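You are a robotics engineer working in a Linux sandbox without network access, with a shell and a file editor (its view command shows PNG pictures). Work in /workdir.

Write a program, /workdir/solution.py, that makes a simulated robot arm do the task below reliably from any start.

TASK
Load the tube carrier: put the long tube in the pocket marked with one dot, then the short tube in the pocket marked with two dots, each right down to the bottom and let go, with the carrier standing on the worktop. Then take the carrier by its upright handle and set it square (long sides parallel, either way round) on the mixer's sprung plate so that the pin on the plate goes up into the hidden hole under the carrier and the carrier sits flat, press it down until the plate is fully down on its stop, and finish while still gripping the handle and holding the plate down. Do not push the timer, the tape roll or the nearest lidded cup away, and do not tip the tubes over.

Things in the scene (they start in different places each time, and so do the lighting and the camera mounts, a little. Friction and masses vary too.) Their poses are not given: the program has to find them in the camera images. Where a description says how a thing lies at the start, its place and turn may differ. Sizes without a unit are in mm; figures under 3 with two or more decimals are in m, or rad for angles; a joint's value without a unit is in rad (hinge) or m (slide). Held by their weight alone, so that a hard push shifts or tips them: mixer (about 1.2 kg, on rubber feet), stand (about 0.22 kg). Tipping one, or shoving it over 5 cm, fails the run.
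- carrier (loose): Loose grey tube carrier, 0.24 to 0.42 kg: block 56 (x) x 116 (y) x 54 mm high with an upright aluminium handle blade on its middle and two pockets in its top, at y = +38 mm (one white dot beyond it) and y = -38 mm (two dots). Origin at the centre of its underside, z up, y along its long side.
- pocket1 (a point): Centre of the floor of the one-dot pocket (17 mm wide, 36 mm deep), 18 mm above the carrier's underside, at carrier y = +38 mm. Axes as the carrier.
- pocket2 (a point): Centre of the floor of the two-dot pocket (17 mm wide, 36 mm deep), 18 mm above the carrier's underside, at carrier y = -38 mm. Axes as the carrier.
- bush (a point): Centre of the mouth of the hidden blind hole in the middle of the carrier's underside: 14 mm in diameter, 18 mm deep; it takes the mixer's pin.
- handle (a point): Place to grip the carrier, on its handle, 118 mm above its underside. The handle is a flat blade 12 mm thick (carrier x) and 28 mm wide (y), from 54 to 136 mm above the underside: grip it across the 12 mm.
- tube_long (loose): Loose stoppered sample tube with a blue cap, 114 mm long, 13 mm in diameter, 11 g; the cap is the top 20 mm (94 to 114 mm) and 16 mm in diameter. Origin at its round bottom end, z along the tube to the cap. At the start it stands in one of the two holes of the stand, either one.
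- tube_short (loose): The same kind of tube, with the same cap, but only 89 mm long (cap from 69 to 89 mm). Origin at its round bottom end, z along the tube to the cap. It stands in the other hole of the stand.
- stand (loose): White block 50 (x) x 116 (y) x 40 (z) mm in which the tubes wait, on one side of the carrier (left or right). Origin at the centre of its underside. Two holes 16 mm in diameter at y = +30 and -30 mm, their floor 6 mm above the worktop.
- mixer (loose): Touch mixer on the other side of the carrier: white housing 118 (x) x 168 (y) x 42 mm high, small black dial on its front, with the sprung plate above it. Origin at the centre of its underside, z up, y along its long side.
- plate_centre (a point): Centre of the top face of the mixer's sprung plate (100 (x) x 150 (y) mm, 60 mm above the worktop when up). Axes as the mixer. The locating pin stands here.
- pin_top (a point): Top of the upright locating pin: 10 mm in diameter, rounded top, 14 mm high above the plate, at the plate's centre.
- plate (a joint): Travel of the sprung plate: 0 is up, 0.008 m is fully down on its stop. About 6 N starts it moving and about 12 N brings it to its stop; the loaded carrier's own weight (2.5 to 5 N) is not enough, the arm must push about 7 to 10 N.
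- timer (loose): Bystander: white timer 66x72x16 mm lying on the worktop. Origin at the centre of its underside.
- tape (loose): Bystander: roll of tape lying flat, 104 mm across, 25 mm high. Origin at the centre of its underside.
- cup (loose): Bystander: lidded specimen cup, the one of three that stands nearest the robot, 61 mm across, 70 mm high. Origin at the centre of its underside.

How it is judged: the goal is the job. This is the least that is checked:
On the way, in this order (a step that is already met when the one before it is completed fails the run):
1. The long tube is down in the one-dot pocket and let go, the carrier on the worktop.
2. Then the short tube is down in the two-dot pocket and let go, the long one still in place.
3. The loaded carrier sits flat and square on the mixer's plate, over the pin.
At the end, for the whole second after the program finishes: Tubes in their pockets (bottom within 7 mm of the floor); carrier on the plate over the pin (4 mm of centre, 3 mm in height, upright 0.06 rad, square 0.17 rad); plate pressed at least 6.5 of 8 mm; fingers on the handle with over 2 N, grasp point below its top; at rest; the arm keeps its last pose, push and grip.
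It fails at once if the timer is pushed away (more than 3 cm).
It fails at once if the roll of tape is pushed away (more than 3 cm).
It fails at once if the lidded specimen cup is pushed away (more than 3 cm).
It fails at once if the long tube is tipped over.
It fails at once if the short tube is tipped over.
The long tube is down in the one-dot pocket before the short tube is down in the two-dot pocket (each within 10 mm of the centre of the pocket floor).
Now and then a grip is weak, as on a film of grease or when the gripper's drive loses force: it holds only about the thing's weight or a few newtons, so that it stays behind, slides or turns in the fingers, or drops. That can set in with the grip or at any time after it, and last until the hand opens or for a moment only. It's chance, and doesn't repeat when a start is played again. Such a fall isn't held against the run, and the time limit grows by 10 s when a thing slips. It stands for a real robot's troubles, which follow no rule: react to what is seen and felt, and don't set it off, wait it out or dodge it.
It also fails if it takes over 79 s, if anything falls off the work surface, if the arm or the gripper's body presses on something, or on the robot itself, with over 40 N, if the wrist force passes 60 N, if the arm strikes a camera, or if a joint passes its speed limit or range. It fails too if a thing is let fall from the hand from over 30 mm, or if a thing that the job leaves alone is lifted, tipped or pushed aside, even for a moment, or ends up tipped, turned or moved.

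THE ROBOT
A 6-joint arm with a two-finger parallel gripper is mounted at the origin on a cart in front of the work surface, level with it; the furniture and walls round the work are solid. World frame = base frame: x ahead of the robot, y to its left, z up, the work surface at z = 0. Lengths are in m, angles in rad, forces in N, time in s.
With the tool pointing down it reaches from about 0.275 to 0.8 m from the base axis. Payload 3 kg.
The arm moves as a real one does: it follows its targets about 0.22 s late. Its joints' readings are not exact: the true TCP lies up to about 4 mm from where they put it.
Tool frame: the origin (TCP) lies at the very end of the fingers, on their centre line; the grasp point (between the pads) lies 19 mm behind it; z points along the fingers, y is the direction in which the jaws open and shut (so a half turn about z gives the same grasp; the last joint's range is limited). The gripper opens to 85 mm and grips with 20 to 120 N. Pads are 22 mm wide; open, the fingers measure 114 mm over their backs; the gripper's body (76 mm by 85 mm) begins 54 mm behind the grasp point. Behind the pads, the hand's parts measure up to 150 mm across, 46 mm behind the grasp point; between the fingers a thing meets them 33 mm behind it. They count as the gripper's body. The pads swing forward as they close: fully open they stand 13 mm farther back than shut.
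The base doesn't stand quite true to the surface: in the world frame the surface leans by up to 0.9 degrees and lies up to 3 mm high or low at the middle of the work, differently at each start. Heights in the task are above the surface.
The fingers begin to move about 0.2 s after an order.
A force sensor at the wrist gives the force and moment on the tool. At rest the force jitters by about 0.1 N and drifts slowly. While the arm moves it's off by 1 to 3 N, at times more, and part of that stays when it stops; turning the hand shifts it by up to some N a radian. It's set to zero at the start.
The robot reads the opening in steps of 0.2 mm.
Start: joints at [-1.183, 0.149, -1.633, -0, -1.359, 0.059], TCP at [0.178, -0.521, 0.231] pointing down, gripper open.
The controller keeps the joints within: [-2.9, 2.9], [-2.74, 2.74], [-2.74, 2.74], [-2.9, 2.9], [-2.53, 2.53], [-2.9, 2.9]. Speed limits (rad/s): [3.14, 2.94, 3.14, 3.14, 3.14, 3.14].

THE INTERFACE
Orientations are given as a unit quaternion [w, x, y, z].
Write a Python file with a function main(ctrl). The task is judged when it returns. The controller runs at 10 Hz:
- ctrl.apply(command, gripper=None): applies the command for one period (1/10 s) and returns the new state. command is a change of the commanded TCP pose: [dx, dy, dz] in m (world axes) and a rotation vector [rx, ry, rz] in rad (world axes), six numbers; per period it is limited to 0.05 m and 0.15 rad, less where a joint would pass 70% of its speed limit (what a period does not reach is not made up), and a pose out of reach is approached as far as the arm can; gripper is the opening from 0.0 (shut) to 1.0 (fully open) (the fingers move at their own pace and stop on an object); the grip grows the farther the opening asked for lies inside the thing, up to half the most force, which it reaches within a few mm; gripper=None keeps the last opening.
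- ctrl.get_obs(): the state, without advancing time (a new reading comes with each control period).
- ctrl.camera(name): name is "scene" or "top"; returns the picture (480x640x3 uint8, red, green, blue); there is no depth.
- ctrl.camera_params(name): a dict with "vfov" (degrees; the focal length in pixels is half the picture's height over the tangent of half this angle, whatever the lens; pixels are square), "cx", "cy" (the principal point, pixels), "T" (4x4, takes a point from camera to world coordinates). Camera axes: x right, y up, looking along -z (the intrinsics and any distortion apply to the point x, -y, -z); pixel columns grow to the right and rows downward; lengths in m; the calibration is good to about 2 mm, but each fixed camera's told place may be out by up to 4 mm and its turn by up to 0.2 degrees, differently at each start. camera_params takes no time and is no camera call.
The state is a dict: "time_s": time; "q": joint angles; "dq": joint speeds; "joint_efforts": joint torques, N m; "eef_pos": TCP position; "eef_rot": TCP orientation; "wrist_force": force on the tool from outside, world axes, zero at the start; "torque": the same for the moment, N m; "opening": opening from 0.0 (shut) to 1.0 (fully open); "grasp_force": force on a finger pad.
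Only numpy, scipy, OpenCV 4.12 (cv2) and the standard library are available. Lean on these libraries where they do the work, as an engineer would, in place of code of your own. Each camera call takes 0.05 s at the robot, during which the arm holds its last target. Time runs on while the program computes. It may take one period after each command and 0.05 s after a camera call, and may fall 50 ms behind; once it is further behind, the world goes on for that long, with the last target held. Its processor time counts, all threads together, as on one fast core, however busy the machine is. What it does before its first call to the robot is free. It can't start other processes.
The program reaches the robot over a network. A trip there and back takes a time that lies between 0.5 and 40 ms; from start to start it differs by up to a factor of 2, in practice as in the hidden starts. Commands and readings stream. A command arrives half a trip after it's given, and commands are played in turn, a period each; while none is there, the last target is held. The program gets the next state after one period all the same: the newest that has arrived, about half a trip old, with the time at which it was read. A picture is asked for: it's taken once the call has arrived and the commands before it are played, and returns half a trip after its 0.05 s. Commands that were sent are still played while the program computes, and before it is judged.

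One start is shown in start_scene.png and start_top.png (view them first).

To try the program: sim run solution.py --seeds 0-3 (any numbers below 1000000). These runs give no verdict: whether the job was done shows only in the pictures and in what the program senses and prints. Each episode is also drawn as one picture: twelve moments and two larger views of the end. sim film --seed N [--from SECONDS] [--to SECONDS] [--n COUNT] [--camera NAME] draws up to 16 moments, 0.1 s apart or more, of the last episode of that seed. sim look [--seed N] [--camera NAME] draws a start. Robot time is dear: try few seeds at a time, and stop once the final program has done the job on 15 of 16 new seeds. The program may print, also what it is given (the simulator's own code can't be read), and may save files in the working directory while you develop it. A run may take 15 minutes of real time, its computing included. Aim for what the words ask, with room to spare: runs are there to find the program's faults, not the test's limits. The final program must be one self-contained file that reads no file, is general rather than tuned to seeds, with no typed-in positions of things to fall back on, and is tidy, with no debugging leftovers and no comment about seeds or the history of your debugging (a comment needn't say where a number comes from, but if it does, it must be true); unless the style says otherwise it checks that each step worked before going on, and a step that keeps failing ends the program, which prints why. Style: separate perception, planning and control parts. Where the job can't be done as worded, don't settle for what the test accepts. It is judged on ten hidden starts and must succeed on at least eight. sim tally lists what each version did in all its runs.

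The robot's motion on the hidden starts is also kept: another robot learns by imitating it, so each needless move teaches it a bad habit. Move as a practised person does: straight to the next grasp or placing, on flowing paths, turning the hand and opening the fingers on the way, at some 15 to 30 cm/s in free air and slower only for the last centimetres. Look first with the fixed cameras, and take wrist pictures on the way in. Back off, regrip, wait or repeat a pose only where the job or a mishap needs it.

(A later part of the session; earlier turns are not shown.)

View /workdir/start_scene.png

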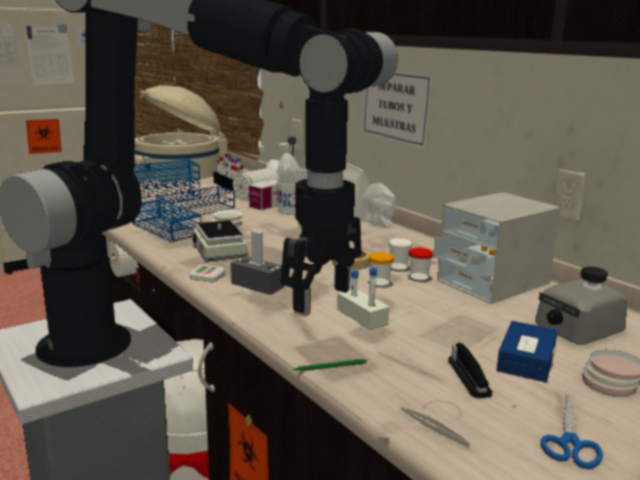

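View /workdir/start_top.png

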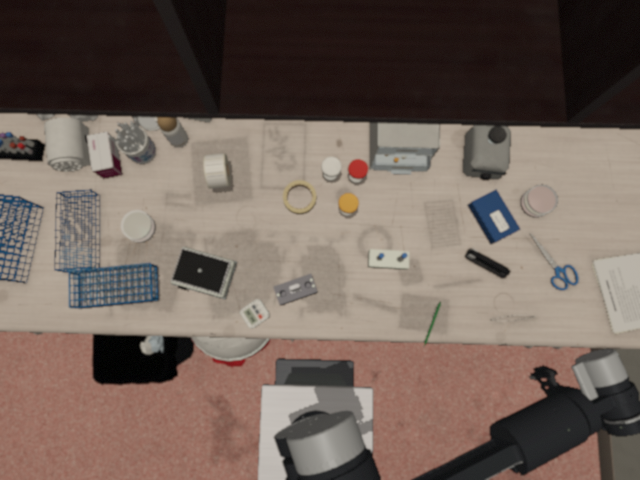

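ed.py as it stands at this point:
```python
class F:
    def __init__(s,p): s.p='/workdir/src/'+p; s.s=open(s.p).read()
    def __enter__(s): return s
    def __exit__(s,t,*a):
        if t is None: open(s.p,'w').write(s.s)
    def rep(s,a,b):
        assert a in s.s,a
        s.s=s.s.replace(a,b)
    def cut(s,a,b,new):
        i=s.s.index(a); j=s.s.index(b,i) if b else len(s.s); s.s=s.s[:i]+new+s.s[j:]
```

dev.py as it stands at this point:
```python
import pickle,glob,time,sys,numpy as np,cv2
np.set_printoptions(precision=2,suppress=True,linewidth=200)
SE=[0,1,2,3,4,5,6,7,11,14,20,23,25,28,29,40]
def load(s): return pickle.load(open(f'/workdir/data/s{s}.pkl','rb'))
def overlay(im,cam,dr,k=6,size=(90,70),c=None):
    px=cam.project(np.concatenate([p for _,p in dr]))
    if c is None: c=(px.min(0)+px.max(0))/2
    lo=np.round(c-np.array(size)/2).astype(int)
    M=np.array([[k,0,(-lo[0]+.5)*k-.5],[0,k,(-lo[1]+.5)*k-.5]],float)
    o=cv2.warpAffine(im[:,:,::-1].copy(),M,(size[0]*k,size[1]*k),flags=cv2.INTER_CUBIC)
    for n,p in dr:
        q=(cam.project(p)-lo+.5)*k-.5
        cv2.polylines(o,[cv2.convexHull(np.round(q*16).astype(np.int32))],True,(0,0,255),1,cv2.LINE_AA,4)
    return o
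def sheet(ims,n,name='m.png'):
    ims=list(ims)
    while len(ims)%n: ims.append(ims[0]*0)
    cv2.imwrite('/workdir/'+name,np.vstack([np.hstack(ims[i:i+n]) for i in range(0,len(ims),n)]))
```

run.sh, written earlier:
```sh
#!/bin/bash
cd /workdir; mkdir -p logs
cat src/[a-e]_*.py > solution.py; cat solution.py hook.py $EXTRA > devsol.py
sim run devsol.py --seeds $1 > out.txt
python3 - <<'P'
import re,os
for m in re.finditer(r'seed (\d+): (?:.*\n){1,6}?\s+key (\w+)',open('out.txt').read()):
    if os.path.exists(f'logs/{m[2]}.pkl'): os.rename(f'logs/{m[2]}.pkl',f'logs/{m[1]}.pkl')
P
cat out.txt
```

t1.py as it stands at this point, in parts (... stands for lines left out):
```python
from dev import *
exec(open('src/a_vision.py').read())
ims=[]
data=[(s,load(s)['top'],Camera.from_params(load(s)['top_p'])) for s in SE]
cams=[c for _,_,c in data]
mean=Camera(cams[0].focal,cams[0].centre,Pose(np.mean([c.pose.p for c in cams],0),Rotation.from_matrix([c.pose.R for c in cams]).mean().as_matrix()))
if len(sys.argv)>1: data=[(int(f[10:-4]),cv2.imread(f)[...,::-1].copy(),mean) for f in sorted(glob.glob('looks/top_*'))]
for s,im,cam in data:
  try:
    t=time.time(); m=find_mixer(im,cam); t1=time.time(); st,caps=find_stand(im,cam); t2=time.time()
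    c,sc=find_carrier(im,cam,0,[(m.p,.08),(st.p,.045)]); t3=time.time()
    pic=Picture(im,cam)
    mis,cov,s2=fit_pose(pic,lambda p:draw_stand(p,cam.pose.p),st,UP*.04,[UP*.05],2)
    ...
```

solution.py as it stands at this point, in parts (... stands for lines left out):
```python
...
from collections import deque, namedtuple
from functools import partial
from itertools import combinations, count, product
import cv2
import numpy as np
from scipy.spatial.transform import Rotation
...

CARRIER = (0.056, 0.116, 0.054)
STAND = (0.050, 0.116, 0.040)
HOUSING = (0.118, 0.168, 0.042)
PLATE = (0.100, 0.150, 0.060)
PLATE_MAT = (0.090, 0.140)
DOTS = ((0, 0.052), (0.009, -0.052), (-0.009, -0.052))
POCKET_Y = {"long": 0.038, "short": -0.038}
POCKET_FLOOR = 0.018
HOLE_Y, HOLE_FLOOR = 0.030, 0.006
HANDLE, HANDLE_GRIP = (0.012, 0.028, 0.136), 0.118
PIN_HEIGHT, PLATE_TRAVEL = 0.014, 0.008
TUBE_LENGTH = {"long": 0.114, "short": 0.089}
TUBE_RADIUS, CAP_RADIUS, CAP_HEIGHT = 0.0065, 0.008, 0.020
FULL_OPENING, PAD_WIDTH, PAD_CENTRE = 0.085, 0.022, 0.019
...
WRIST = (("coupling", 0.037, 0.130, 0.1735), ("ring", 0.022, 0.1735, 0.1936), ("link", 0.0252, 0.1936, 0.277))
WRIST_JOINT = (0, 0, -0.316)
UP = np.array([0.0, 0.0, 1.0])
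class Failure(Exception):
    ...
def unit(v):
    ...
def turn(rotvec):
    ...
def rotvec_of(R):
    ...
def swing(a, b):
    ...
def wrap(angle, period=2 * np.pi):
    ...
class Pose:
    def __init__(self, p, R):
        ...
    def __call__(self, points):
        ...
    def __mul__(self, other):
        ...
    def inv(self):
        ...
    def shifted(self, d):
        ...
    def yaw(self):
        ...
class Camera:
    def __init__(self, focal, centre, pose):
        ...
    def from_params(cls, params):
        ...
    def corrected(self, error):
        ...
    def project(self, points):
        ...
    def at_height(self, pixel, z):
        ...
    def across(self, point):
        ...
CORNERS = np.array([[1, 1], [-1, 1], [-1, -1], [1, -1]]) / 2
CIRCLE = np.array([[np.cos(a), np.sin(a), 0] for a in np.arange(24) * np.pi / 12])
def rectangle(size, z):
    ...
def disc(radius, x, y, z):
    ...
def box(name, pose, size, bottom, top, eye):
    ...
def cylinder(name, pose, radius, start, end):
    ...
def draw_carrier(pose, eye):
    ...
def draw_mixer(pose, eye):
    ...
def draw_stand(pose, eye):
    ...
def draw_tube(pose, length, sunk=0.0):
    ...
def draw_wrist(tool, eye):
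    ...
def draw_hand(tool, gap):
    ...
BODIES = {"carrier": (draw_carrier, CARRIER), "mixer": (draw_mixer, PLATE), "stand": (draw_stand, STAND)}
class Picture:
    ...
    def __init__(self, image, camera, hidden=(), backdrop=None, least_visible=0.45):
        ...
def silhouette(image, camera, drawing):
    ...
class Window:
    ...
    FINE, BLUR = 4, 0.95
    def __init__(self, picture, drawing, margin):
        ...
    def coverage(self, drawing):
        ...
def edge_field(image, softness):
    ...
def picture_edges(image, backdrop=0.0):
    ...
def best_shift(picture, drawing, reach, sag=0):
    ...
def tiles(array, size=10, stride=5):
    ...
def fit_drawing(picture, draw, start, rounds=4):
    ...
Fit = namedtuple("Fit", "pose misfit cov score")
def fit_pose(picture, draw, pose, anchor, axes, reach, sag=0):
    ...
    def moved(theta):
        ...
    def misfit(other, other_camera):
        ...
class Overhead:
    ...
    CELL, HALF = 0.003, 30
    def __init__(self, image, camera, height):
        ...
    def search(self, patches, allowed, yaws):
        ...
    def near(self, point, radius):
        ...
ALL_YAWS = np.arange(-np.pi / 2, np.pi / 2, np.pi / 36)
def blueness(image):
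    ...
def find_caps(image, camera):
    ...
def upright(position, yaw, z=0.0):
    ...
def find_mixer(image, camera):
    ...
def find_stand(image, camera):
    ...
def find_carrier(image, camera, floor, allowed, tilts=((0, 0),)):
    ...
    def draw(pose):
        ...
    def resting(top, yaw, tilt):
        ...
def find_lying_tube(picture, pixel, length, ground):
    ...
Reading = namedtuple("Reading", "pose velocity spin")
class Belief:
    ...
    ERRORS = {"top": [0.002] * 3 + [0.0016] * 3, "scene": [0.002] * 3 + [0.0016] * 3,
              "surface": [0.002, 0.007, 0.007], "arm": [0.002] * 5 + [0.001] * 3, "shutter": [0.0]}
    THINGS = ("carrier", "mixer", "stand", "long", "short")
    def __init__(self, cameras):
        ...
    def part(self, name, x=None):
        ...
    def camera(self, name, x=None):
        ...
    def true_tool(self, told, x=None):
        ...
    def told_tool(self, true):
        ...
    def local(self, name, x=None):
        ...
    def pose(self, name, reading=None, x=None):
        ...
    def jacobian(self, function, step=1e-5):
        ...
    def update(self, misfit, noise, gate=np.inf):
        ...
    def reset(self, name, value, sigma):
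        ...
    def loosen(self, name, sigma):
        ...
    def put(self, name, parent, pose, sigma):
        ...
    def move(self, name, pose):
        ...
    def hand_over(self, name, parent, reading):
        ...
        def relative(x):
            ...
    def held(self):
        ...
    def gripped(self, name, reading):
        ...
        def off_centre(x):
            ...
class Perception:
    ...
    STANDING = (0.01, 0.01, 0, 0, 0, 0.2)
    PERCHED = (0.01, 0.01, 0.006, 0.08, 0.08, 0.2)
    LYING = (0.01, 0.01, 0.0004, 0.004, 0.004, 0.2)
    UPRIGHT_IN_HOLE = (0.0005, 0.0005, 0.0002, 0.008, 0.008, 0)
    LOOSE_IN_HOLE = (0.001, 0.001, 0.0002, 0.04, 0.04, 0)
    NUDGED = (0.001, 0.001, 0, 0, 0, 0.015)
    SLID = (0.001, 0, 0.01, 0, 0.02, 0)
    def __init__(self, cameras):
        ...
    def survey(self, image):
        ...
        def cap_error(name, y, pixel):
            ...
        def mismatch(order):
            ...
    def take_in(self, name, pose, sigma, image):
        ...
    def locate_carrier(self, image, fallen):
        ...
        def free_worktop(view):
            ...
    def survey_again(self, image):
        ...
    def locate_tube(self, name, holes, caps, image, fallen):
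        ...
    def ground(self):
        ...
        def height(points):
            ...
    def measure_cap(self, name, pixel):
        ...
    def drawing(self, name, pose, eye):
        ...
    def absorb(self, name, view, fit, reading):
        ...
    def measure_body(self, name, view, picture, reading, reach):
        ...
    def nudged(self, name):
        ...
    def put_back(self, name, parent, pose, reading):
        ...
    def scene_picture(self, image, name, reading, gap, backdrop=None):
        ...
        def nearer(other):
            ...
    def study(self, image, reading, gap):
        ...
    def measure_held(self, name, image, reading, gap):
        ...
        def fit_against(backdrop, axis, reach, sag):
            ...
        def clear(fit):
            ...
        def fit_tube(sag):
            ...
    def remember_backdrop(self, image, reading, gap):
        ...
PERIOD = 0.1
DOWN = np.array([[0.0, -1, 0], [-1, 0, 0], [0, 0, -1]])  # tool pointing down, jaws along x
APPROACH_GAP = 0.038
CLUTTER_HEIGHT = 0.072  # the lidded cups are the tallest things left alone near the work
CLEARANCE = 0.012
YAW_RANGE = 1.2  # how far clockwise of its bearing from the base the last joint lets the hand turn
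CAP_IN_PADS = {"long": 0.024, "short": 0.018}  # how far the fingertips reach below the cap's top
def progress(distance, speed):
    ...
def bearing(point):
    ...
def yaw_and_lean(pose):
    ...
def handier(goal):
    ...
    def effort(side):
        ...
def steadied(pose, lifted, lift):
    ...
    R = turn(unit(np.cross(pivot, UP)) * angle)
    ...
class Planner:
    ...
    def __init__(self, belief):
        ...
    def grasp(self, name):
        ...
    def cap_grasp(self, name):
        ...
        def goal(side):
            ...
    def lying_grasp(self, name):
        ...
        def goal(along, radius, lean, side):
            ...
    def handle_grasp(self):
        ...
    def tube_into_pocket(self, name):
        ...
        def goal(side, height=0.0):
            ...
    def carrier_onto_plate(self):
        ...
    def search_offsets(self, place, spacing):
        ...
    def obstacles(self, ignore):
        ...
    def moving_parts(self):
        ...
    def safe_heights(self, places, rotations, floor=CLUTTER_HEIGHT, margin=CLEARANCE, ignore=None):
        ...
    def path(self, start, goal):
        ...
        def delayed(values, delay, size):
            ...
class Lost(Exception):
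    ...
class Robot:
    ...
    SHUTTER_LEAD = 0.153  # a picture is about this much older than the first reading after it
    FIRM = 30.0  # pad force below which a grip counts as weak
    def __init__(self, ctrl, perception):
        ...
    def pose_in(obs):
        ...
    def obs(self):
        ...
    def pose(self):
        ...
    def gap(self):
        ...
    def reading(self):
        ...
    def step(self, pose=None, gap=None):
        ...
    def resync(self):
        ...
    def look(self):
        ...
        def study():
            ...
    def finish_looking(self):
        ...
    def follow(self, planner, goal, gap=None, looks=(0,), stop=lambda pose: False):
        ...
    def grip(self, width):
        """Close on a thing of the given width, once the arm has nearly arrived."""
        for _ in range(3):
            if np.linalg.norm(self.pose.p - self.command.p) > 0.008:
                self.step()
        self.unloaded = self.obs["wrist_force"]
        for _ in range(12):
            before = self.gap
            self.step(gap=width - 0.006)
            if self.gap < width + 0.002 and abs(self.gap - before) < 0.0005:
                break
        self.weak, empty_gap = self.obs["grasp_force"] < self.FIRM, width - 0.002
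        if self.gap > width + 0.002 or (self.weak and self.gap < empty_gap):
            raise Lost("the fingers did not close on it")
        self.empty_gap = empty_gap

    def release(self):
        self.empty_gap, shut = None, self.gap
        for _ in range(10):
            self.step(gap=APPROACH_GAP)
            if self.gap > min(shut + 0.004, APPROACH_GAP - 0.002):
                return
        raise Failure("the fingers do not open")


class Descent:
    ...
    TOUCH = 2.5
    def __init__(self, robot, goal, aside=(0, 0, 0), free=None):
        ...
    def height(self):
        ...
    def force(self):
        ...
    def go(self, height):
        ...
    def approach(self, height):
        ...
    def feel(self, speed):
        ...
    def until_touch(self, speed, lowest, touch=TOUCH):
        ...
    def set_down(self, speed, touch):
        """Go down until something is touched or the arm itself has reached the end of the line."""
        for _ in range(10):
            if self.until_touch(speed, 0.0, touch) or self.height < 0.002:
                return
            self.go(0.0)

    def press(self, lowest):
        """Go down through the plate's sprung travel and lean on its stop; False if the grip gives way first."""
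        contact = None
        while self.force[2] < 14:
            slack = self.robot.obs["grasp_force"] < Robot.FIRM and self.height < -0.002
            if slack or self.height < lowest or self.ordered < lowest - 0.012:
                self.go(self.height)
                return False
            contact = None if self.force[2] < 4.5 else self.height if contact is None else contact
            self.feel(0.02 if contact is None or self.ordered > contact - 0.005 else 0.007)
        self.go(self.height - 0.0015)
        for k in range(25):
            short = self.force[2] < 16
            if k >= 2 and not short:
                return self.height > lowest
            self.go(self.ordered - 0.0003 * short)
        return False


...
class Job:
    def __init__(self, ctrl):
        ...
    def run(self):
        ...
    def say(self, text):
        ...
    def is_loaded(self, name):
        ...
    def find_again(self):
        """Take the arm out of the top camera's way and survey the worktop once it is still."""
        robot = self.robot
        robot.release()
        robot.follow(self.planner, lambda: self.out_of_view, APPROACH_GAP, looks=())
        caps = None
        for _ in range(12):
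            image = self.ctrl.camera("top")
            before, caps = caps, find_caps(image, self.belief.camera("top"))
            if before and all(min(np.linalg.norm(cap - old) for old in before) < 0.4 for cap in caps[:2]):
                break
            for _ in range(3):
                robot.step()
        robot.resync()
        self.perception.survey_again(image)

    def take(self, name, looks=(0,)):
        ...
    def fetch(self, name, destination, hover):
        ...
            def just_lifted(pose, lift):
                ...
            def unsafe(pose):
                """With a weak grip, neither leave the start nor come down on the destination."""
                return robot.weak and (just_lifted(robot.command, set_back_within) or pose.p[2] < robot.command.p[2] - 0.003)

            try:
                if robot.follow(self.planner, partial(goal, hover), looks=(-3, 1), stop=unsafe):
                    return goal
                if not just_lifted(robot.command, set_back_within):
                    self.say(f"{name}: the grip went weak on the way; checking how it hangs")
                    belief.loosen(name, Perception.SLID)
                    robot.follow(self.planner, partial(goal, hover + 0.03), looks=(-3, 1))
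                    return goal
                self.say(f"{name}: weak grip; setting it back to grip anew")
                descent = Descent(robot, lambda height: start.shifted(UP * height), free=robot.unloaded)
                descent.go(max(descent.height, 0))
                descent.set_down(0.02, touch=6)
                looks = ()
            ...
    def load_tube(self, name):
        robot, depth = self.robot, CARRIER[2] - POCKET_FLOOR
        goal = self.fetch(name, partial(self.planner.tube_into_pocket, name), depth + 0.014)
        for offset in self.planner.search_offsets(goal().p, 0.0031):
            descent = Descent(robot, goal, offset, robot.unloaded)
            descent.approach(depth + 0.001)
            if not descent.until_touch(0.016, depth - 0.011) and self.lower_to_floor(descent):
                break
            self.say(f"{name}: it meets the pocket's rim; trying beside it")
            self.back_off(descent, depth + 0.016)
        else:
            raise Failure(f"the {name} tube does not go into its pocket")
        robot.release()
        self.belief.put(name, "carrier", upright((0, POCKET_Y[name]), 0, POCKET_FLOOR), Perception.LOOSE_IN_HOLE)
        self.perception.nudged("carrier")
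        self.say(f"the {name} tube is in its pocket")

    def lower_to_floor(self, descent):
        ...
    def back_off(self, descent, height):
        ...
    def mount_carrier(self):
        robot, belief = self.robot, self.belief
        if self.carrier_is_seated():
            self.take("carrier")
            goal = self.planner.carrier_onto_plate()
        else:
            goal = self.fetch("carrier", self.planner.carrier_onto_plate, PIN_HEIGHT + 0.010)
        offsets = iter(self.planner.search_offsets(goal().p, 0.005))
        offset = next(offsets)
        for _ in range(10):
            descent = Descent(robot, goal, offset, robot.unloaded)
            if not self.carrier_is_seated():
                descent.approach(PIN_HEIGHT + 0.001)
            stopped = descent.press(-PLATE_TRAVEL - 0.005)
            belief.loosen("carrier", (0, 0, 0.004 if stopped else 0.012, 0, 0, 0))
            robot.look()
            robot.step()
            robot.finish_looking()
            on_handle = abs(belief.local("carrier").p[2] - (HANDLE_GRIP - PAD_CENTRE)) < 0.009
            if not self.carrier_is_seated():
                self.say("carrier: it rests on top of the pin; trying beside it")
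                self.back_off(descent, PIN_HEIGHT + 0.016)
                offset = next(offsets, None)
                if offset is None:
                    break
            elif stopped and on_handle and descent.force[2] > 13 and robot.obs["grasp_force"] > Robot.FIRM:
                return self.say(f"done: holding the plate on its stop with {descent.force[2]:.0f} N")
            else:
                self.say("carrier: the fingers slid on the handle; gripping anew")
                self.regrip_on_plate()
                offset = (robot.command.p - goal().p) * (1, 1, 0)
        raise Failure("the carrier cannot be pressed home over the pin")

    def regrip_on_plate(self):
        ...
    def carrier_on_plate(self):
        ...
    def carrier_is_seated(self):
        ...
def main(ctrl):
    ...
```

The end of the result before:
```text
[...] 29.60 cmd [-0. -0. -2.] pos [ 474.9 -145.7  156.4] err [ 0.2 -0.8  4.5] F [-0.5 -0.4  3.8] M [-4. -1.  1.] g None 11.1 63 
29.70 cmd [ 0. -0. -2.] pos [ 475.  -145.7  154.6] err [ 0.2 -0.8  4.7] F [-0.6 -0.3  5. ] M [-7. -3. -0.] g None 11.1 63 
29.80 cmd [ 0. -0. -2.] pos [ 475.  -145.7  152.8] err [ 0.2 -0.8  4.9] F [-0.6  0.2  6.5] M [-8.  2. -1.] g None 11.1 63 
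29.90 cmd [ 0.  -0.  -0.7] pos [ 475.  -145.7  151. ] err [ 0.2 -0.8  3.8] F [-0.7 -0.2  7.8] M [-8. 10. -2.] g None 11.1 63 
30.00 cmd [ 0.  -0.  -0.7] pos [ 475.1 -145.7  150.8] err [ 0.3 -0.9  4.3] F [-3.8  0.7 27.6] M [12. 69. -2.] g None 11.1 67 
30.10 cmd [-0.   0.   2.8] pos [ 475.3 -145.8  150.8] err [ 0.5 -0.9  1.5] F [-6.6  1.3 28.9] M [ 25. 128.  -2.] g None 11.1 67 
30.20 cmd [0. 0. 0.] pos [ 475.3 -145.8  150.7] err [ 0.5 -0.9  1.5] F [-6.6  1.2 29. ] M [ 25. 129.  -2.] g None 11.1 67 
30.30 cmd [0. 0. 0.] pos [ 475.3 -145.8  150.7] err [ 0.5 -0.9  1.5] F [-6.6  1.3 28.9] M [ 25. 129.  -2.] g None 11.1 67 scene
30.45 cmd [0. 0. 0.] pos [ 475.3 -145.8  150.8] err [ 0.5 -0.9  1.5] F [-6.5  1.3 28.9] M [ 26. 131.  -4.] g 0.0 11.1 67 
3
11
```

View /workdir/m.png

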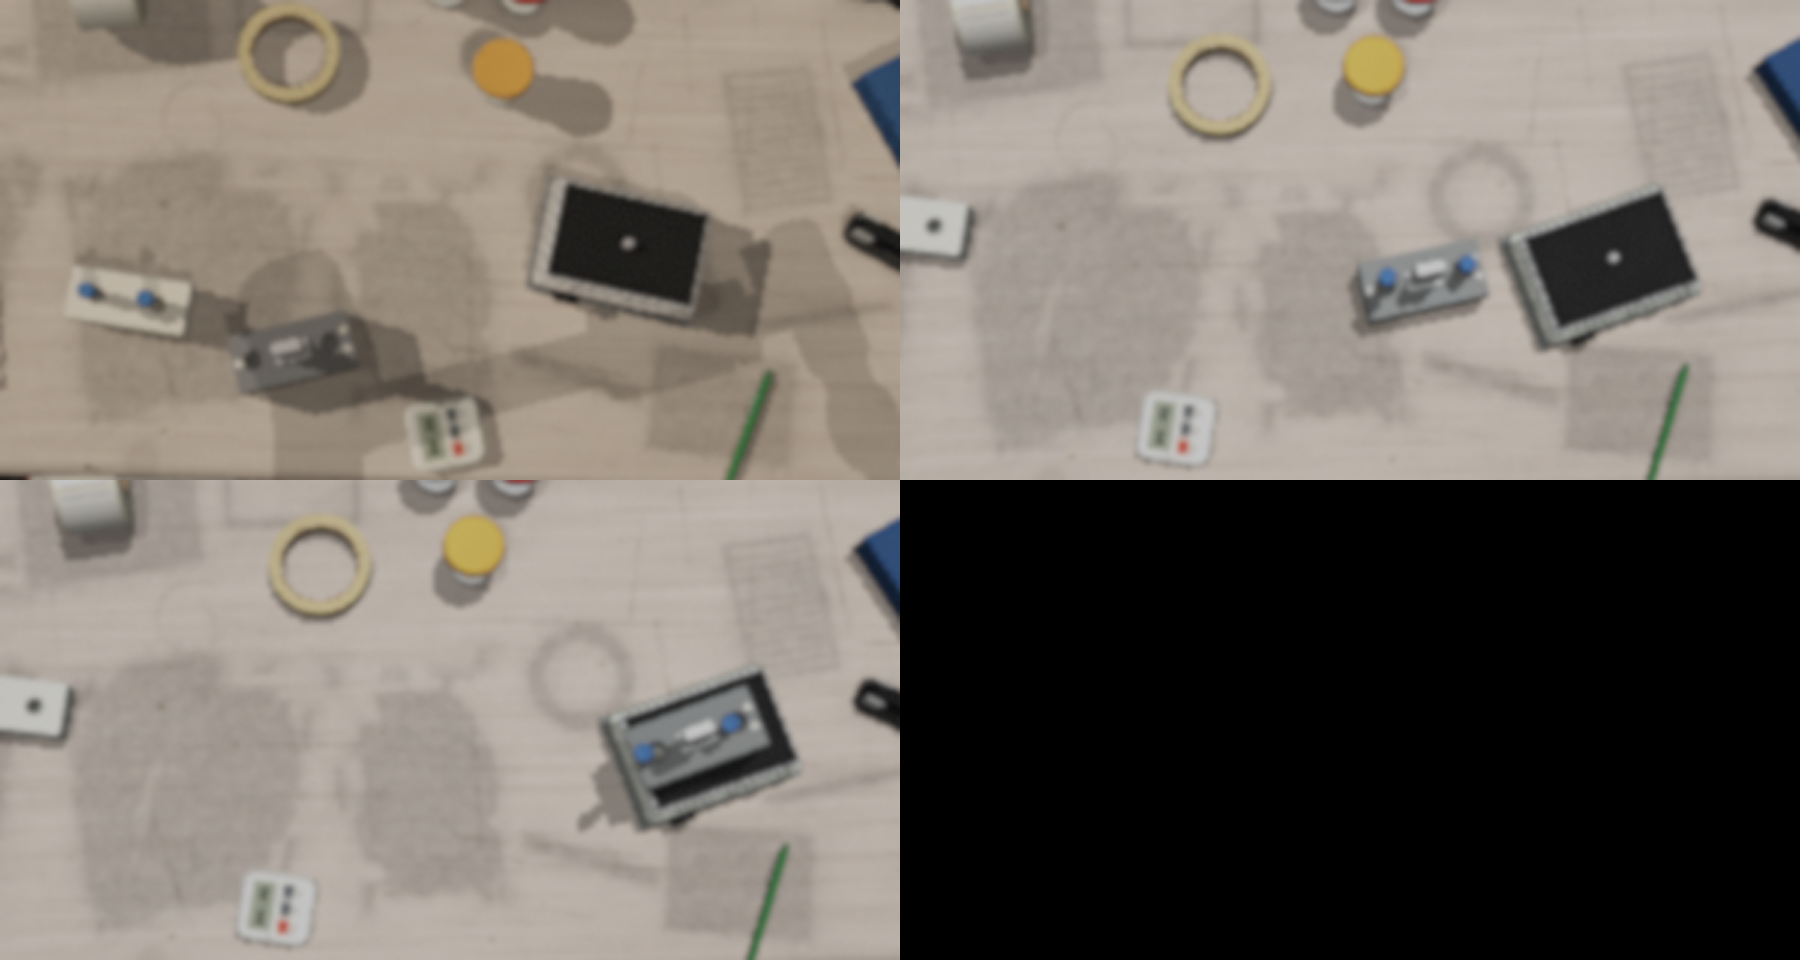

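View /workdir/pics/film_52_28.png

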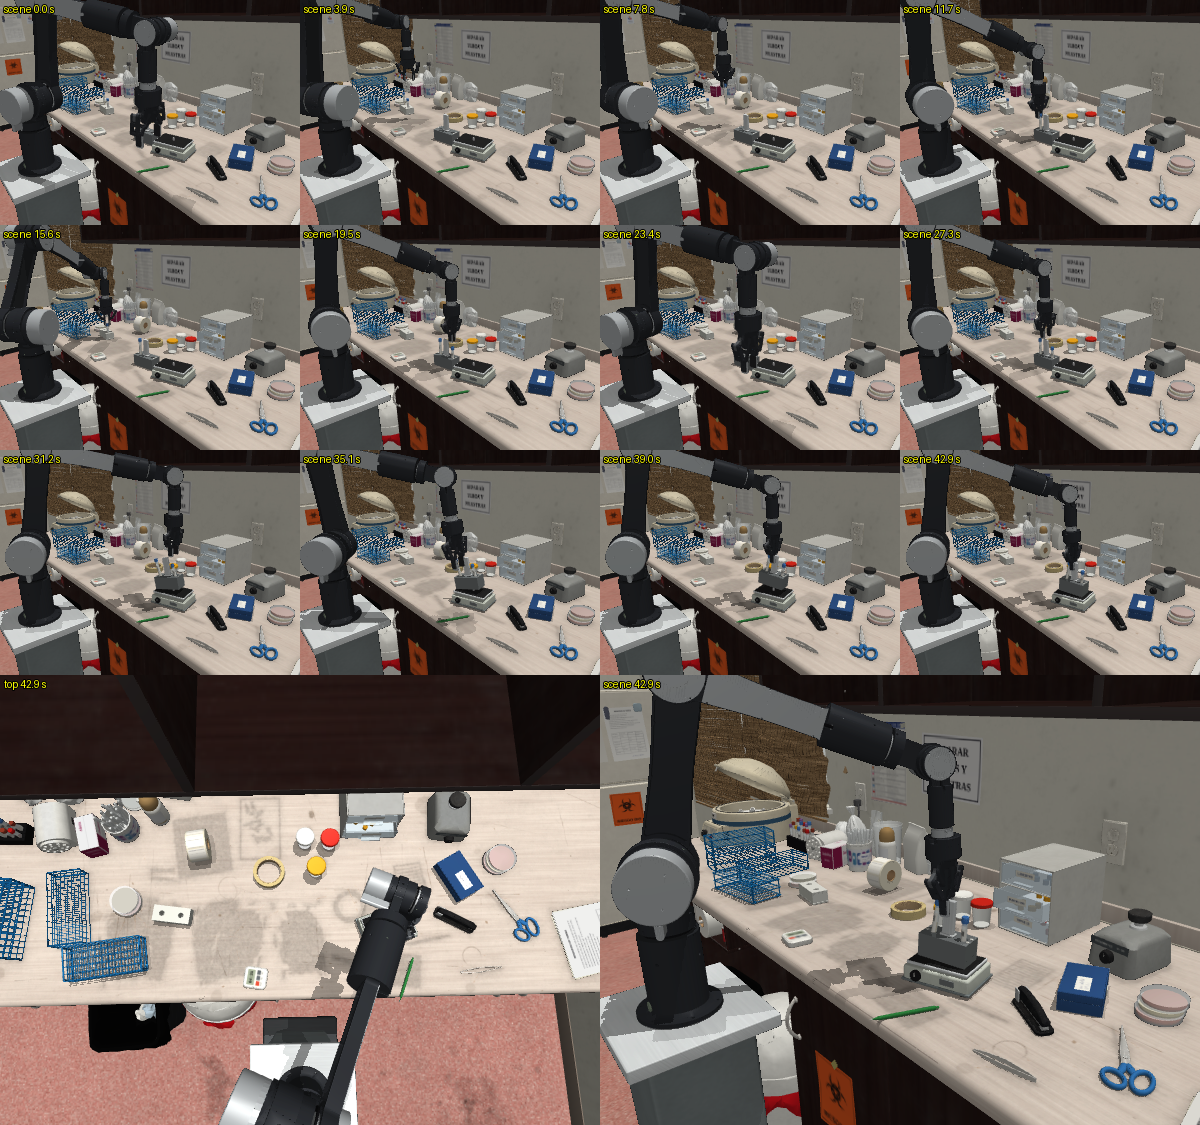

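```bash
cd /workdir; python3 - <<'E'
from ed import F
with F('e_job.py') as f:
    f.rep('''                descent.go(max(descent.height, 0))
                descent.set_down(0.02, touch=6)
''','''                descent.go(max(descent.ordered - 0.014, 0))  # the lagging arm coasts up to about here
                descent.set_down(0.015, touch=4)
''')
    f.rep('Descent(robot, goal, offset, robot.unloaded)\n            if not self.carrier_is','Descent(robot, goal, offset, robot.unloaded - UP * CARRIER_WEIGHT)\n            if not self.carrier_is')
with F('a_vision.py') as f:
    f.rep('POCKET_Y =','CARRIER_WEIGHT = 3.4\nPOCKET_Y =')
with F('d_control.py') as f:
    f.rep('self.feel(0.02 if contact is None or self.ordered > contact - 0.005 else 0.007)','self.feel(0.02 if self.ordered > max(contact or 0, 0) - 0.005 else 0.007)')
    f.rep('for _ in range(10):\n            if self.until_touch','for _ in range(12):\n            if self.until_touch')
E
cat src/[a-e]_*.py > solution.py
for s in $(seq 200 339); do p=$(sim look --seed $s --camera top | awk '{print $2}'); mv $p looks/top_$s.png; done
cat > t4.py <<'E'
from dev import *
exec(open('solution.py').read())
cams=[{n:Camera.from_params(load(s)[n+'_p']) for n in ('top','scene')} for s in SE]
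mean={n:Camera(cams[0][n].focal,cams[0][n].centre,Pose(np.mean([c[n].pose.p for c in cams],0),Rotation.from_matrix([c[n].pose.R for c in cams]).mean().as_matrix())) for n in cams[0]}
_a=Perception.absorb; rec={}
def absorb(s,name,view,fit,r): rec[name]=0 if fit is None else fit.score; return _a(s,name,view,fit,r)
Perception.absorb=absorb
_c=find_carrier
def find_carrier(*a):
    r=_c(*a); rec['dots']=r[2]; return r
rows=[];ims=[]
for f in sorted(glob.glob('looks/top_*')):
    im=cv2.imread(f)[...,::-1].copy(); P=Perception(mean)
    try: P.survey(im)
    except Failure as e: print(f,e); continue
    b=P.belief; cam=b.camera('top'); _,caps=find_stand(im,cam)
    def e(n,y,px): return cam.project(b.pose('stand')((0,y,.006+TUBE_LENGTH[n]-.01)))-px
    m=sorted(np.linalg.norm(e(o[0],.03,caps[0])-e(o[1],-.03,caps[1])) for o in (('long','short'),('short','long')))
    rows.append([int(f[10:-4]),rec['mixer'],rec['stand'],rec['carrier'],rec['dots'],m[0],m[1]-m[0],*[v for n in BODIES for v in (*b.pose(n).p[:2],b.pose(n).yaw)]])
r=np.array(rows); print(len(r)); print('seed mixer stand carrier dots mism margin | carrier mixer stand'); print(r.min(0)); print(r.max(0))
for k in (2,3,4,6): print(k,r[np.argsort(r[:,k])[:5]][:,[0,k]].tolist())
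for n,o in (('c',7),('m',10),('s',13)):
    v=np.arctan2(r[:,o+1],r[:,o])-r[:,o+2]; print(n,'bearing-yaw',np.sort(v)[-4:])
E
OMP_NUM_THREADS=1 python3 t4.py
```

```text
180
seed mixer stand carrier dots mism margin | carrier mixer stand
[ 2.    0.61  0.36  0.34  0.25  0.02  2.24  0.38 -0.15 -0.85  0.37 -0.35 -0.36  0.38 -0.43 -0.56]
[339.     0.85   0.72   0.72   1.75   0.69   6.06   0.65   0.15   0.75   0.67   0.38   0.37   0.66   0.42   0.63]
2 [[234.0, 0.36477142572402954], [296.0, 0.3739638328552246], [223.0, 0.3940495550632477], [291.0, 0.40441375970840454], [278.0, 0.4111519455909729]]
3 [[208.0, 0.336870938539505], [243.0, 0.38905397057533264], [305.0, 0.40927016735076904], [3.0, 0.41856470704078674], [318.0, 0.4195036292076111]]
4 [[318.0, 0.2470889650285244], [24.0, 0.26448511704802513], [243.0, 0.3074975945055485], [236.0, 0.3109639063477516], [15.0, 0.36209405958652496]]
6 [[29.0, 2.2368622691335855], [9.0, 2.288946987204769], [284.0, 2.329921308225973], [230.0, 2.350666645667269], [272.0, 2.3694832160340034]]
c bearing-yaw [0.65 0.66 0.68 0.75]
m bearing-yaw [0.88 0.88 0.91 0.92]
s bearing-yaw [0.89 0.9  0.93 0.96]
```

```bash
cd /workdir && cat src/[a-e]_*.py > solution.py && wc solution.py && sed -n 1,480p solution.py
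```

```bash
cd /workdir && sed -n 481,880p solution.py
```

```bash
cd /workdir && sed -n '881,$p' solution.py; cat run.sh inject.json inject.py; sim tally
```

```text
 1433  7866 68362 solution.py
"""Load the tube carrier, seat it on the mixer and hold the plate down.

Perception fits drawings of the known shapes to the two fixed cameras and keeps
one Kalman belief about things, camera errors and the arm's own error. Planning
turns that belief into grasps and blended paths. Control plays the paths and
does the contact moves by feel. The job at the end ties the three together.
"""
from collections import deque, namedtuple
from functools import partial
from itertools import combinations, count, product

import cv2
import numpy as np
from scipy.spatial.transform import Rotation

cv2.setNumThreads(1)

# ---------------------------------------------------------------- known shapes

CARRIER = (0.056, 0.116, 0.054)
STAND = (0.050, 0.116, 0.040)
HOUSING = (0.118, 0.168, 0.042)
PLATE = (0.100, 0.150, 0.060)
PLATE_MAT = (0.090, 0.140)
DOTS = ((0, 0.052), (0.009, -0.052), (-0.009, -0.052))
CARRIER_WEIGHT = 3.4
POCKET_Y = {"long": 0.038, "short": -0.038}
POCKET_FLOOR = 0.018
HOLE_Y, HOLE_FLOOR = 0.030, 0.006
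HANDLE, HANDLE_GRIP = (0.012, 0.028, 0.136), 0.118
PIN_HEIGHT, PLATE_TRAVEL = 0.014, 0.008
TUBE_LENGTH = {"long": 0.114, "short": 0.089}
TUBE_RADIUS, CAP_RADIUS, CAP_HEIGHT = 0.0065, 0.008, 0.020
FULL_OPENING, PAD_WIDTH, PAD_CENTRE = 0.085, 0.022, 0.019
# The round parts of the wrist: name, radius, and from where to where behind the TCP.
WRIST = (("coupling", 0.037, 0.130, 0.1735), ("ring", 0.022, 0.1735, 0.1936), ("link", 0.0252, 0.1936, 0.277))
WRIST_JOINT = (0, 0, -0.316)
UP = np.array([0.0, 0.0, 1.0])


class Failure(Exception):
    """A step that cannot be completed."""


def unit(v):
    return v / np.linalg.norm(v)


def turn(rotvec):
    return cv2.Rodrigues(np.asarray(rotvec, float))[0]


def rotvec_of(R):
    return Rotation.from_matrix(R).as_rotvec()


def swing(a, b):
    """The rotation vector of the shortest turn from direction a to direction b."""
    axis = np.cross(a, b)
    return axis / np.sinc(np.arctan2(np.linalg.norm(axis), a @ b) / np.pi)


def wrap(angle, period=2 * np.pi):
    return (angle + period / 2) % period - period / 2


class Pose:
    def __init__(self, p, R):
        self.p, self.R = np.asarray(p, float), R

    def __call__(self, points):
        return np.asarray(points) @ self.R.T + self.p

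    def __mul__(self, other):
        return Pose(self(other.p), self.R @ other.R)

    def inv(self):
        return Pose(-self.R.T @ self.p, self.R.T)

    def shifted(self, d):
        return Pose(self.p + d, self.R)

    @property
    def yaw(self):
        return np.arctan2(self.R[1, 0], self.R[0, 0])


# ------------------------------------------------------ perception: drawings
# A drawing is a list of (label, points): convex patches in world coordinates,
# back to front. Patches with the same label have the same colour.

class Camera:
    def __init__(self, focal, centre, pose):
        self.focal, self.centre, self.pose = focal, centre, pose

    @classmethod
    def from_params(cls, params):
        T = np.asarray(params["T"], float)
        focal = 240 / np.tan(np.radians(params["vfov"]) / 2)
        return cls(focal, np.array([params["cx"], params["cy"]]), Pose(T[:3, 3], T[:3, :3]))

    def corrected(self, error):
        return Camera(self.focal, self.centre, Pose(self.pose.p + error[:3], turn(error[3:]) @ self.pose.R))

    def project(self, points):
        c = (np.asarray(points) - self.pose.p) @ self.pose.R
        return self.centre + self.focal * c[..., :2] * (-1, 1) / c[..., 2:]

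    def at_height(self, pixel, z):
        ray = self.pose.R @ np.append((pixel - self.centre) * (1, -1) / self.focal, -1)
        return self.pose.p + ray * (z - self.pose.p[2]) / ray[2]

    def across(self, point):
        """World displacements that move a point by a pixel to the right and a pixel up."""
        depth = (self.pose.p - point) @ self.pose.R[:, 2]
        return self.pose.R[:, :2].T * depth / self.focal


CORNERS = np.array([[1, 1], [-1, 1], [-1, -1], [1, -1]]) / 2
CIRCLE = np.array([[np.cos(a), np.sin(a), 0] for a in np.arange(24) * np.pi / 12])


def rectangle(size, z):
    return np.c_[CORNERS * size[:2], np.full(4, z)]


def disc(radius, x, y, z):
    return CIRCLE * radius + (x, y, z)


def box(name, pose, size, bottom, top, eye):
    low, high = pose(rectangle(size, bottom)), pose(rectangle(size, top))
    faces = []
    for i in range(4):
        side = np.array([low[i - 1], low[i], high[i], high[i - 1]])
        if (side.mean(0) - (low.mean(0) + high.mean(0)) / 2) @ (eye - side[0]) > 0:
            faces.append((f"{name} side {i % 2}", side))
    return faces + [(f"{name} top", high)]


def cylinder(name, pose, radius, start, end):
    return [(name, pose(np.r_[disc(radius, 0, 0, start), disc(radius, 0, 0, end)]))]


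def draw_carrier(pose, eye):
    top = CARRIER[2]
    return (box("block", pose, CARRIER, 0, top, eye)
            + [("pocket", pose(disc(0.0085, 0, y, top))) for y in POCKET_Y.values()]
            + [("dot", pose(disc(0.004, x, y, top))) for x, y in DOTS]
            + [("foot", pose(rectangle((0.022, 0.034), top + 0.002)))]
            + box("handle", pose, HANDLE, top + 0.002, HANDLE[2], eye))


def draw_mixer(pose, eye):
    top = PLATE[2]
    pin = np.r_[disc(0.005, 0, 0, top), disc(0.005, 0, 0, top + 0.010), disc(0.003, 0, 0, top + 0.0135)]
    return [("plate", pose(np.r_[rectangle(PLATE, top - 0.004), rectangle(PLATE, top)])),
            ("mat", pose(rectangle(PLATE_MAT, top))), ("pin", pose(pin))]


def draw_stand(pose, eye):
    return (box("stand", pose, STAND, 0, STAND[2], eye)
            + [("hole", pose(disc(0.008, 0, y, STAND[2]))) for y in (HOLE_Y, -HOLE_Y)])


def draw_tube(pose, length, sunk=0.0):
    """A tube whose lowest `sunk` metres are inside a hole."""
    rings = [(TUBE_RADIUS, max(sunk, TUBE_RADIUS)), (TUBE_RADIUS, length - CAP_HEIGHT)]
    if not sunk:
        rings += [(0.0056, 0.0032), (0.003, 0.0007)]
    shaft = pose(np.concatenate([disc(r, 0, 0, z) for r, z in rings]))
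    return [("shaft", shaft)] + cylinder("cap", pose, CAP_RADIUS, length - CAP_HEIGHT, length)


def draw_wrist(tool, eye):
    return [patch for name, radius, near, far in WRIST for patch in cylinder(name, tool, radius, -near, -far)]


def draw_hand(tool, gap):
    """A generous outline of the hand and wrist, for what they hide."""
    fingers, knuckles = (0.026, gap + 0.032), (0.042, gap / 2 + 0.112)
    return ([("hand", tool(np.r_[rectangle(fingers, 0.002), rectangle(fingers, -0.045)])),
             ("hand", tool(np.r_[rectangle((0.042, gap + 0.060), -0.038), rectangle(knuckles, -0.075), rectangle(knuckles, -0.115)]))]
            + cylinder("hand", tool, 0.043, -0.07, -0.40))


BODIES = {"carrier": (draw_carrier, CARRIER), "mixer": (draw_mixer, PLATE), "stand": (draw_stand, STAND)}


# ------------------------------------------------------- perception: fitting

class Picture:
    """An image with its camera, the pixels that may be used, and what lay behind the hand."""

    def __init__(self, image, camera, hidden=(), backdrop=None, least_visible=0.45):
        self.image, self.camera, self.backdrop, self.least_visible = image, camera, backdrop, least_visible
        self.usable = ~silhouette(image, camera, hidden)
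        if backdrop is not None:
            self.usable &= backdrop[..., 0] >= 0


def silhouette(image, camera, drawing):
    mask = np.zeros(image.shape[:2], np.uint8)
    for _, points in drawing:
        cv2.fillConvexPoly(mask, cv2.convexHull(np.round(camera.project(points)).astype(np.int32)), 1)
    return cv2.dilate(mask, np.ones((5, 5), np.uint8)) > 0


class Window:
    """The part of a picture round a drawing, and the drawing's coverage of its pixels."""
    FINE, BLUR = 4, 0.95

    def __init__(self, picture, drawing, margin):
        self.camera = picture.camera
        pixels = self.camera.project(np.concatenate([points for _, points in drawing]))
        self.low = np.maximum(np.floor(pixels.min(0)) - margin, 0).astype(int)
        high = np.minimum(np.ceil(pixels.max(0)) + margin + 1, picture.image.shape[1::-1]).astype(int)
        part = np.s_[self.low[1]:max(high[1], 0), self.low[0]:max(high[0], 0)]
        self.image = picture.image[part].astype(np.float32)
        self.usable = picture.usable[part].astype(np.float32)[..., None]
        self.backdrop = 0 * self.image if picture.backdrop is None else picture.backdrop[part].astype(np.float32)
        self.labels = {name: i + 1 for i, name in enumerate(dict.fromkeys(name for name, _ in drawing))}
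        h, w = self.image.shape[:2]
        cells = np.arange(h * w).reshape(h, w) * (len(self.labels) + 1)
        self.cells = cells.repeat(self.FINE, 0).repeat(self.FINE, 1)

    def coverage(self, drawing):
        """For each pixel, the share of the background and of each label."""
        canvas = np.zeros(self.cells.shape, np.uint8)
        for name, points in drawing:
            if name in self.labels:
                fine = (self.camera.project(points) - self.low + 0.5) * self.FINE - 0.5
                cv2.fillConvexPoly(canvas, cv2.convexHull(np.round(fine * 16).astype(np.int32)), self.labels[name], shift=4)
        shape = self.image.shape[:2] + (len(self.labels) + 1,)
        counts = np.bincount((self.cells + canvas).ravel(), minlength=np.prod(shape))
        return cv2.GaussianBlur(counts.reshape(shape).astype(np.float32) / self.FINE ** 2, (7, 7), self.BLUR)


def edge_field(image, softness):
    """Edge direction as a doubled angle, of length 1 on a clear edge whatever its contrast."""
    gx, gy = (np.atleast_3d(cv2.Sobel(image, cv2.CV_32F, *d, scale=1 / 8)) for d in ((1, 0), (0, 1)))
    xx, yy, xy = (gx * gx).sum(2), (gy * gy).sum(2), (gx * gy).sum(2)
    return np.dstack([xx - yy, 2 * xy]) / (xx + yy + np.float32(softness ** 2))[..., None]


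def picture_edges(image, backdrop=0.0):
    return edge_field(np.log((image.astype(np.float32) + 20) / (np.maximum(backdrop, 0) + 20), dtype=np.float32), 0.05)


def best_shift(picture, drawing, reach, sag=0):
    """The shift, in pixels right and up, that lays a drawing's edges on the picture's.

    Looks `reach` pixels each way and `sag` more downward. Also returns the agreement
    (1 at best), which is 0 if too little of the drawing is in view.
    """
    inner, outer = Window(picture, drawing, 3), Window(picture, drawing, 3 + reach + sag)
    if min(inner.image.shape[:2]) < 8:
        return np.zeros(2), 0.0
    template = edge_field(inner.coverage(drawing), 0.3)
    strength = np.linalg.norm(template, axis=2)
    visible = (strength * inner.usable[..., 0]).sum()
    if visible < picture.least_visible * strength.sum():
        return np.zeros(2), 0.0
    edges = picture_edges(outer.image, outer.backdrop) * outer.usable
    scores = cv2.matchTemplate(edges, template * inner.usable, cv2.TM_CCORR) / visible
    down, right = np.indices(scores.shape) + (outer.low - inner.low)[::-1, None, None]
    best = np.argmax(np.where((abs(right) <= reach) & (down >= -reach), scores - 0.002 * np.hypot(right, down), -1))
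    return np.array([right.flat[best], -down.flat[best]], float), scores.flat[best]


def tiles(array, size=10, stride=5):
    view = np.lib.stride_tricks.sliding_window_view(array, (size, size), axis=(0, 1))[::stride, ::stride]
    return view.reshape(-1, array.shape[2], size * size).transpose(0, 2, 1)


def fit_drawing(picture, draw, start, rounds=4):
    """Refine the parameters of draw(), each scaled to about a pixel, to a fraction of a pixel.

    Colours are solved tile by tile, so the lighting does not matter, and tiles that the
    drawing explains badly (shadow borders, clutter) count little.
    Returns the parameters and their covariance.
    """
    theta = np.array(start, float)
    window = Window(picture, draw(theta), 6)
    usable, seen, behind = tiles(window.usable), tiles(window.image), tiles(window.backdrop)
    for step in range(rounds):
        if step % 2 == 0:
            slopes = [tiles(window.coverage(draw(theta + d)) - window.coverage(draw(theta - d)))
                      for d in np.eye(len(theta)) / 2]
        cover = tiles(window.coverage(draw(theta)))
        used = (cover.var(1).sum(1) > 0.03) & (usable.mean((1, 2)) > 0.5)
        if not used.any():
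            return theta, 100 * np.eye(len(theta))
        mask, A = usable[used], cover[used] * usable[used]
        y = (seen[used] - A[..., :1] * behind[used]) * mask
        ridge = 0.002 * np.eye(A.shape[2], dtype=np.float32)
        solve = np.linalg.solve(A.transpose(0, 2, 1) @ A + ridge, A.transpose(0, 2, 1))
        colours = solve @ y
        residual = y - A @ colours
        J = np.array([slope[used] @ colours + slope[used][..., :1] * behind[used] for slope in slopes]) * mask
        J = J - A @ (solve @ J)
        weight = 1 / ((residual ** 2).mean((1, 2)) + 2 + 0.003 * seen[used].var(1).mean(1))
        J, residual = J.reshape(len(theta), len(A), -1).transpose(1, 0, 2), residual.reshape(len(A), -1, 1)
        H = np.tensordot(weight, J @ J.transpose(0, 2, 1), 1) + np.eye(len(theta))
        pulls = weight[:, None] * (J @ residual)[..., 0]
        theta += np.clip(1.2 * np.linalg.solve(H, pulls.sum(0)), -1, 1)
    inverse = np.linalg.inv(H)
    return theta, 4 * inverse @ pulls.T @ pulls @ inverse + 50 * inverse


# misfit(pose, camera) is how far, in pixels, a pose would look from the one found.
Fit = namedtuple("Fit", "pose misfit cov score")


def fit_pose(picture, draw, pose, anchor, axes, reach, sag=0):
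    """Fit a shape near `pose`: slide it across the view and turn it about `axes` through `anchor`.

    Each axis is a rotation vector that moves the shape's outline by about a pixel.
    Returns None if the shape is not to be seen there.
    """
    camera, pivot = picture.camera, pose(anchor)
    across, axes = camera.across(pivot), np.reshape(axes, (-1, 3))

    def moved(theta):
        R = turn(theta[2:] @ axes)
        return Pose(pivot + theta[:2] @ across + R @ (pose.p - pivot), R @ pose.R)

    shift, score = best_shift(picture, draw(pose), reach, sag)
    if score < 0.28:
        return None
    theta, cov = fit_drawing(picture, lambda t: draw(moved(t)), [*shift] + [0] * len(axes))
    found = moved(theta)
    pixel = camera.project(found(anchor))

    def misfit(other, other_camera):
        twist = rotvec_of(other.R @ found.R.T)
        return np.r_[(other_camera.project(other(anchor)) - pixel) * (1, -1), axes @ twist / (axes ** 2).sum(1)]

    doubt = max(1, 0.5 / score) ** 4
    return Fit(found, misfit, doubt * (cov + 0.15 ** 2 * np.eye(len(theta))), score)


# ----------------------------------------------------- perception: detection

class Overhead:
    """The top picture resampled on a level grid over the part of the worktop within reach."""
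    CELL, HALF = 0.003, 30

    def __init__(self, image, camera, height):
        axes = np.arange(0.24, 0.78, self.CELL), np.arange(-0.56, 0.56, self.CELL), [height]
        self.grid = np.stack(np.meshgrid(*axes, indexing="ij"), -1)[:, :, 0]
        self.image = cv2.remap(image, camera.project(self.grid).astype(np.float32), None, cv2.INTER_LINEAR)

    def search(self, patches, allowed, yaws):
        """The best (score, position, yaw) of a flat pattern for each yaw, best first."""
        rows, columns = np.nonzero(allowed)
        if not len(rows):
            return []
        n = self.HALF
        part = np.s_[rows.min():rows.max() + 1 + 2 * n, columns.min():columns.max() + 1 + 2 * n]
        inner = np.s_[rows.min():rows.max() + 1, columns.min():columns.max() + 1]
        edges = picture_edges(cv2.copyMakeBorder(self.image, n, n, n, n, cv2.BORDER_REPLICATE)[part])
        found = []
        for yaw in yaws:
            canvas = np.zeros((2 * n + 1,) * 2, np.uint8)
            for shade, points in patches:
                corners = (points @ turn(UP * yaw).T)[:, 1::-1] / self.CELL + n
                cv2.fillConvexPoly(canvas, np.round(corners * 16).astype(np.int32), shade, cv2.LINE_AA, 4)
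            template = edge_field(cv2.GaussianBlur(canvas.astype(np.float32) / 255, (5, 5), 0.9), 0.3)
            scores = cv2.matchTemplate(edges, template, cv2.TM_CCORR) * allowed[inner]
            best = np.unravel_index(scores.argmax(), scores.shape)
            found.append((scores[best] / np.linalg.norm(template, axis=2).sum(), self.grid[inner][best], yaw))
        return sorted(found, key=lambda f: -f[0])

    def near(self, point, radius):
        return np.linalg.norm(self.grid[..., :2] - point[:2], axis=2) < radius


ALL_YAWS = np.arange(-np.pi / 2, np.pi / 2, np.pi / 36)


def blueness(image):
    red, green, blue = np.moveaxis(np.log(image.astype(np.float32) + 20), 2, 0)
    return blue - 0.75 * red - 0.25 * green


def find_caps(image, camera):
    """Pixels of small round blue spots over the worktop, strongest first."""
    blue = blueness(image)
    ring = cv2.circle(np.zeros((13, 13), np.uint8), (6, 6), 6, 1)
    spot = cv2.GaussianBlur(blue, (0, 0), 1) - cv2.dilate(cv2.GaussianBlur(blue, (0, 0), 1), ring)
    caps = []
    for row, column in np.argwhere((spot > 0.15) & (spot == cv2.dilate(spot, np.ones((7, 7), np.uint8)))):
        x, y, _ = camera.at_height(np.array([column, row]), 0.05)
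        if 0.28 < x < 0.78 and abs(y) < 0.6 and min(row, column) > 4:
            patch = blue[row - 4:row + 5, column - 4:column + 5]
            m = cv2.moments(np.maximum(patch - (patch.max() - 0.6 * spot[row, column]), 0))
            caps.append((spot[row, column], np.array([column - 4 + m["m10"] / m["m00"], row - 4 + m["m01"] / m["m00"]])))
    return [pixel for _, pixel in sorted(caps, key=lambda c: -c[0])]


def upright(position, yaw, z=0.0):
    return Pose([*position[:2], z], turn(UP * yaw))


def find_mixer(image, camera):
    view = Overhead(image, camera, PLATE[2])
    grey = np.log(view.image.mean(2, dtype=np.float32) + 20)
    darkest = cv2.dilate(cv2.medianBlur(grey, 5), np.ones((3, 3), np.uint8))
    pin_on_black = cv2.GaussianBlur(grey, (0, 0), 1) - cv2.dilate(darkest, cv2.circle(np.zeros((23, 23), np.uint8), (11, 11), 10, 1, 2))
    pin = view.grid[np.unravel_index(pin_on_black.argmax(), grey.shape)]
    pattern = [(255, rectangle(PLATE_MAT, 0)), (0, disc(0.005, 0, 0, 0))]
    score, position, yaw = view.search(pattern, view.near(pin, 0.012), ALL_YAWS)[0]
    if score < 0.35:
        raise Failure("the mixer is not to be seen")
    return upright(position, yaw)


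def find_stand(image, camera):
    """The stand's pose and the pixels of the caps over its +y and -y holes."""
    view, found = Overhead(image, camera, STAND[2]), []
    for pair in combinations(find_caps(image, camera)[:6], 2):
        pair = sorted(pair, key=lambda pixel: -camera.at_height(pixel, 0.105)[1])
        a, b = (camera.at_height(pixel, 0.105) for pixel in pair)
        if abs(np.linalg.norm(a - b) - 2 * HOLE_Y) < 0.022:
            yaws = np.arctan2(b[0] - a[0], a[1] - b[1]) + np.linspace(-0.3, 0.3, 9)
            found += [(*f, pair) for f in view.search([(255, rectangle(STAND, 0))], view.near((a + b) / 2, 0.014), yaws)]
    if not found:
        raise Failure("the stand with its two tubes is not to be seen")
    _, position, yaw, caps = max(found, key=lambda f: f[0])
    return upright(position, yaw), caps


def find_carrier(image, camera, floor, allowed, tilts=((0, 0),)):
    """The pose of the carrier resting at height `floor`, how well it matches, and how clear its dots are.

    allowed(view) marks where its middle may be; `tilts` lists the (x, y) tilts to try.
    """
    view, picture = Overhead(image, camera, floor + CARRIER[2]), Picture(image, camera)
    pattern = [(255, rectangle(CARRIER, 0))] + [(0, disc(0.0085, 0, y, 0)) for y in POCKET_Y.values()]

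    def draw(pose):
        return draw_carrier(pose, camera.pose.p)

    def resting(top, yaw, tilt):
        R = turn(UP * yaw) @ turn((*tilt, 0))
        return upright(top - R[:, 2] * CARRIER[2], 0, floor + abs(R[2, :2]) @ CARRIER[:2] / 2) * Pose((0, 0, 0), R)

    poses = [resting(top, yaw, tilt) for _, top, yaw in view.search(pattern, allowed(view), ALL_YAWS)[:5] for tilt in tilts]
    best = max(poses, key=lambda pose: best_shift(picture, draw(pose), 2)[1])
    fit = fit_pose(picture, draw, best, UP * CARRIER[2], [UP * 0.05], 2)
    if fit is None:
        return None, 0.0, 0.0
    # The one dot marks the +y end.
    spots = fit.pose([[(x * side, y * side, CARRIER[2]) for x, y in DOTS] for side in (1, -1)])
    grey = cv2.remap(image.mean(2, dtype=np.float32), camera.project(spots).astype(np.float32), None, cv2.INTER_LINEAR)
    dots = np.log(grey[0] / grey[1]) @ (2, 1, 1)
    return Pose((*fit.pose.p[:2], best.p[2]), fit.pose.R @ turn(UP * np.pi * (dots < 0))), fit.score, abs(dots)


def find_lying_tube(picture, pixel, length, ground):
    """The pose of a fallen tube whose cap is seen at `pixel`, and how well it matches.

    ground(points) is the height of what lies beneath. The tube lies level on it, or its
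    foot is on the worktop and its cap's end is propped on an edge.
    """
    camera, reach = picture.camera, length - CAP_HEIGHT / 2
    caps = np.array([camera.at_height(pixel, z) for z in np.arange(0, 0.9 * reach, 0.001)])
    shares = np.linspace(0, 1, 20)[:, None, None]
    lighter = np.log((picture.image.mean(2) + 20) / (picture.backdrop.mean(2) + 20)).astype(np.float32)
    best = None, 0.0
    for yaw in np.arange(0, 2 * np.pi, np.pi / 45):
        heading = np.array([np.cos(yaw), np.sin(yaw), 0])
        floor = ground(caps[len(caps) // 2] - heading * reach * 0.45)
        pitch = np.arcsin(np.clip((caps[:, 2] - floor - TUBE_RADIUS) / reach, 0, 0.95))
        axes = np.outer(np.cos(pitch), heading) + np.outer(np.sin(pitch), UP)
        spine = caps - shares * reach * axes
        clear = ((spine[..., 2] - ground(spine)) * np.cos(pitch) > TUBE_RADIUS - 0.001)[:-4].all(0)
        k = np.argmax(clear & (caps[:, 2] > floor + CAP_RADIUS - 0.0005))
        shaft = camera.project(spine[None, 4:, k]).astype(np.float32)
```

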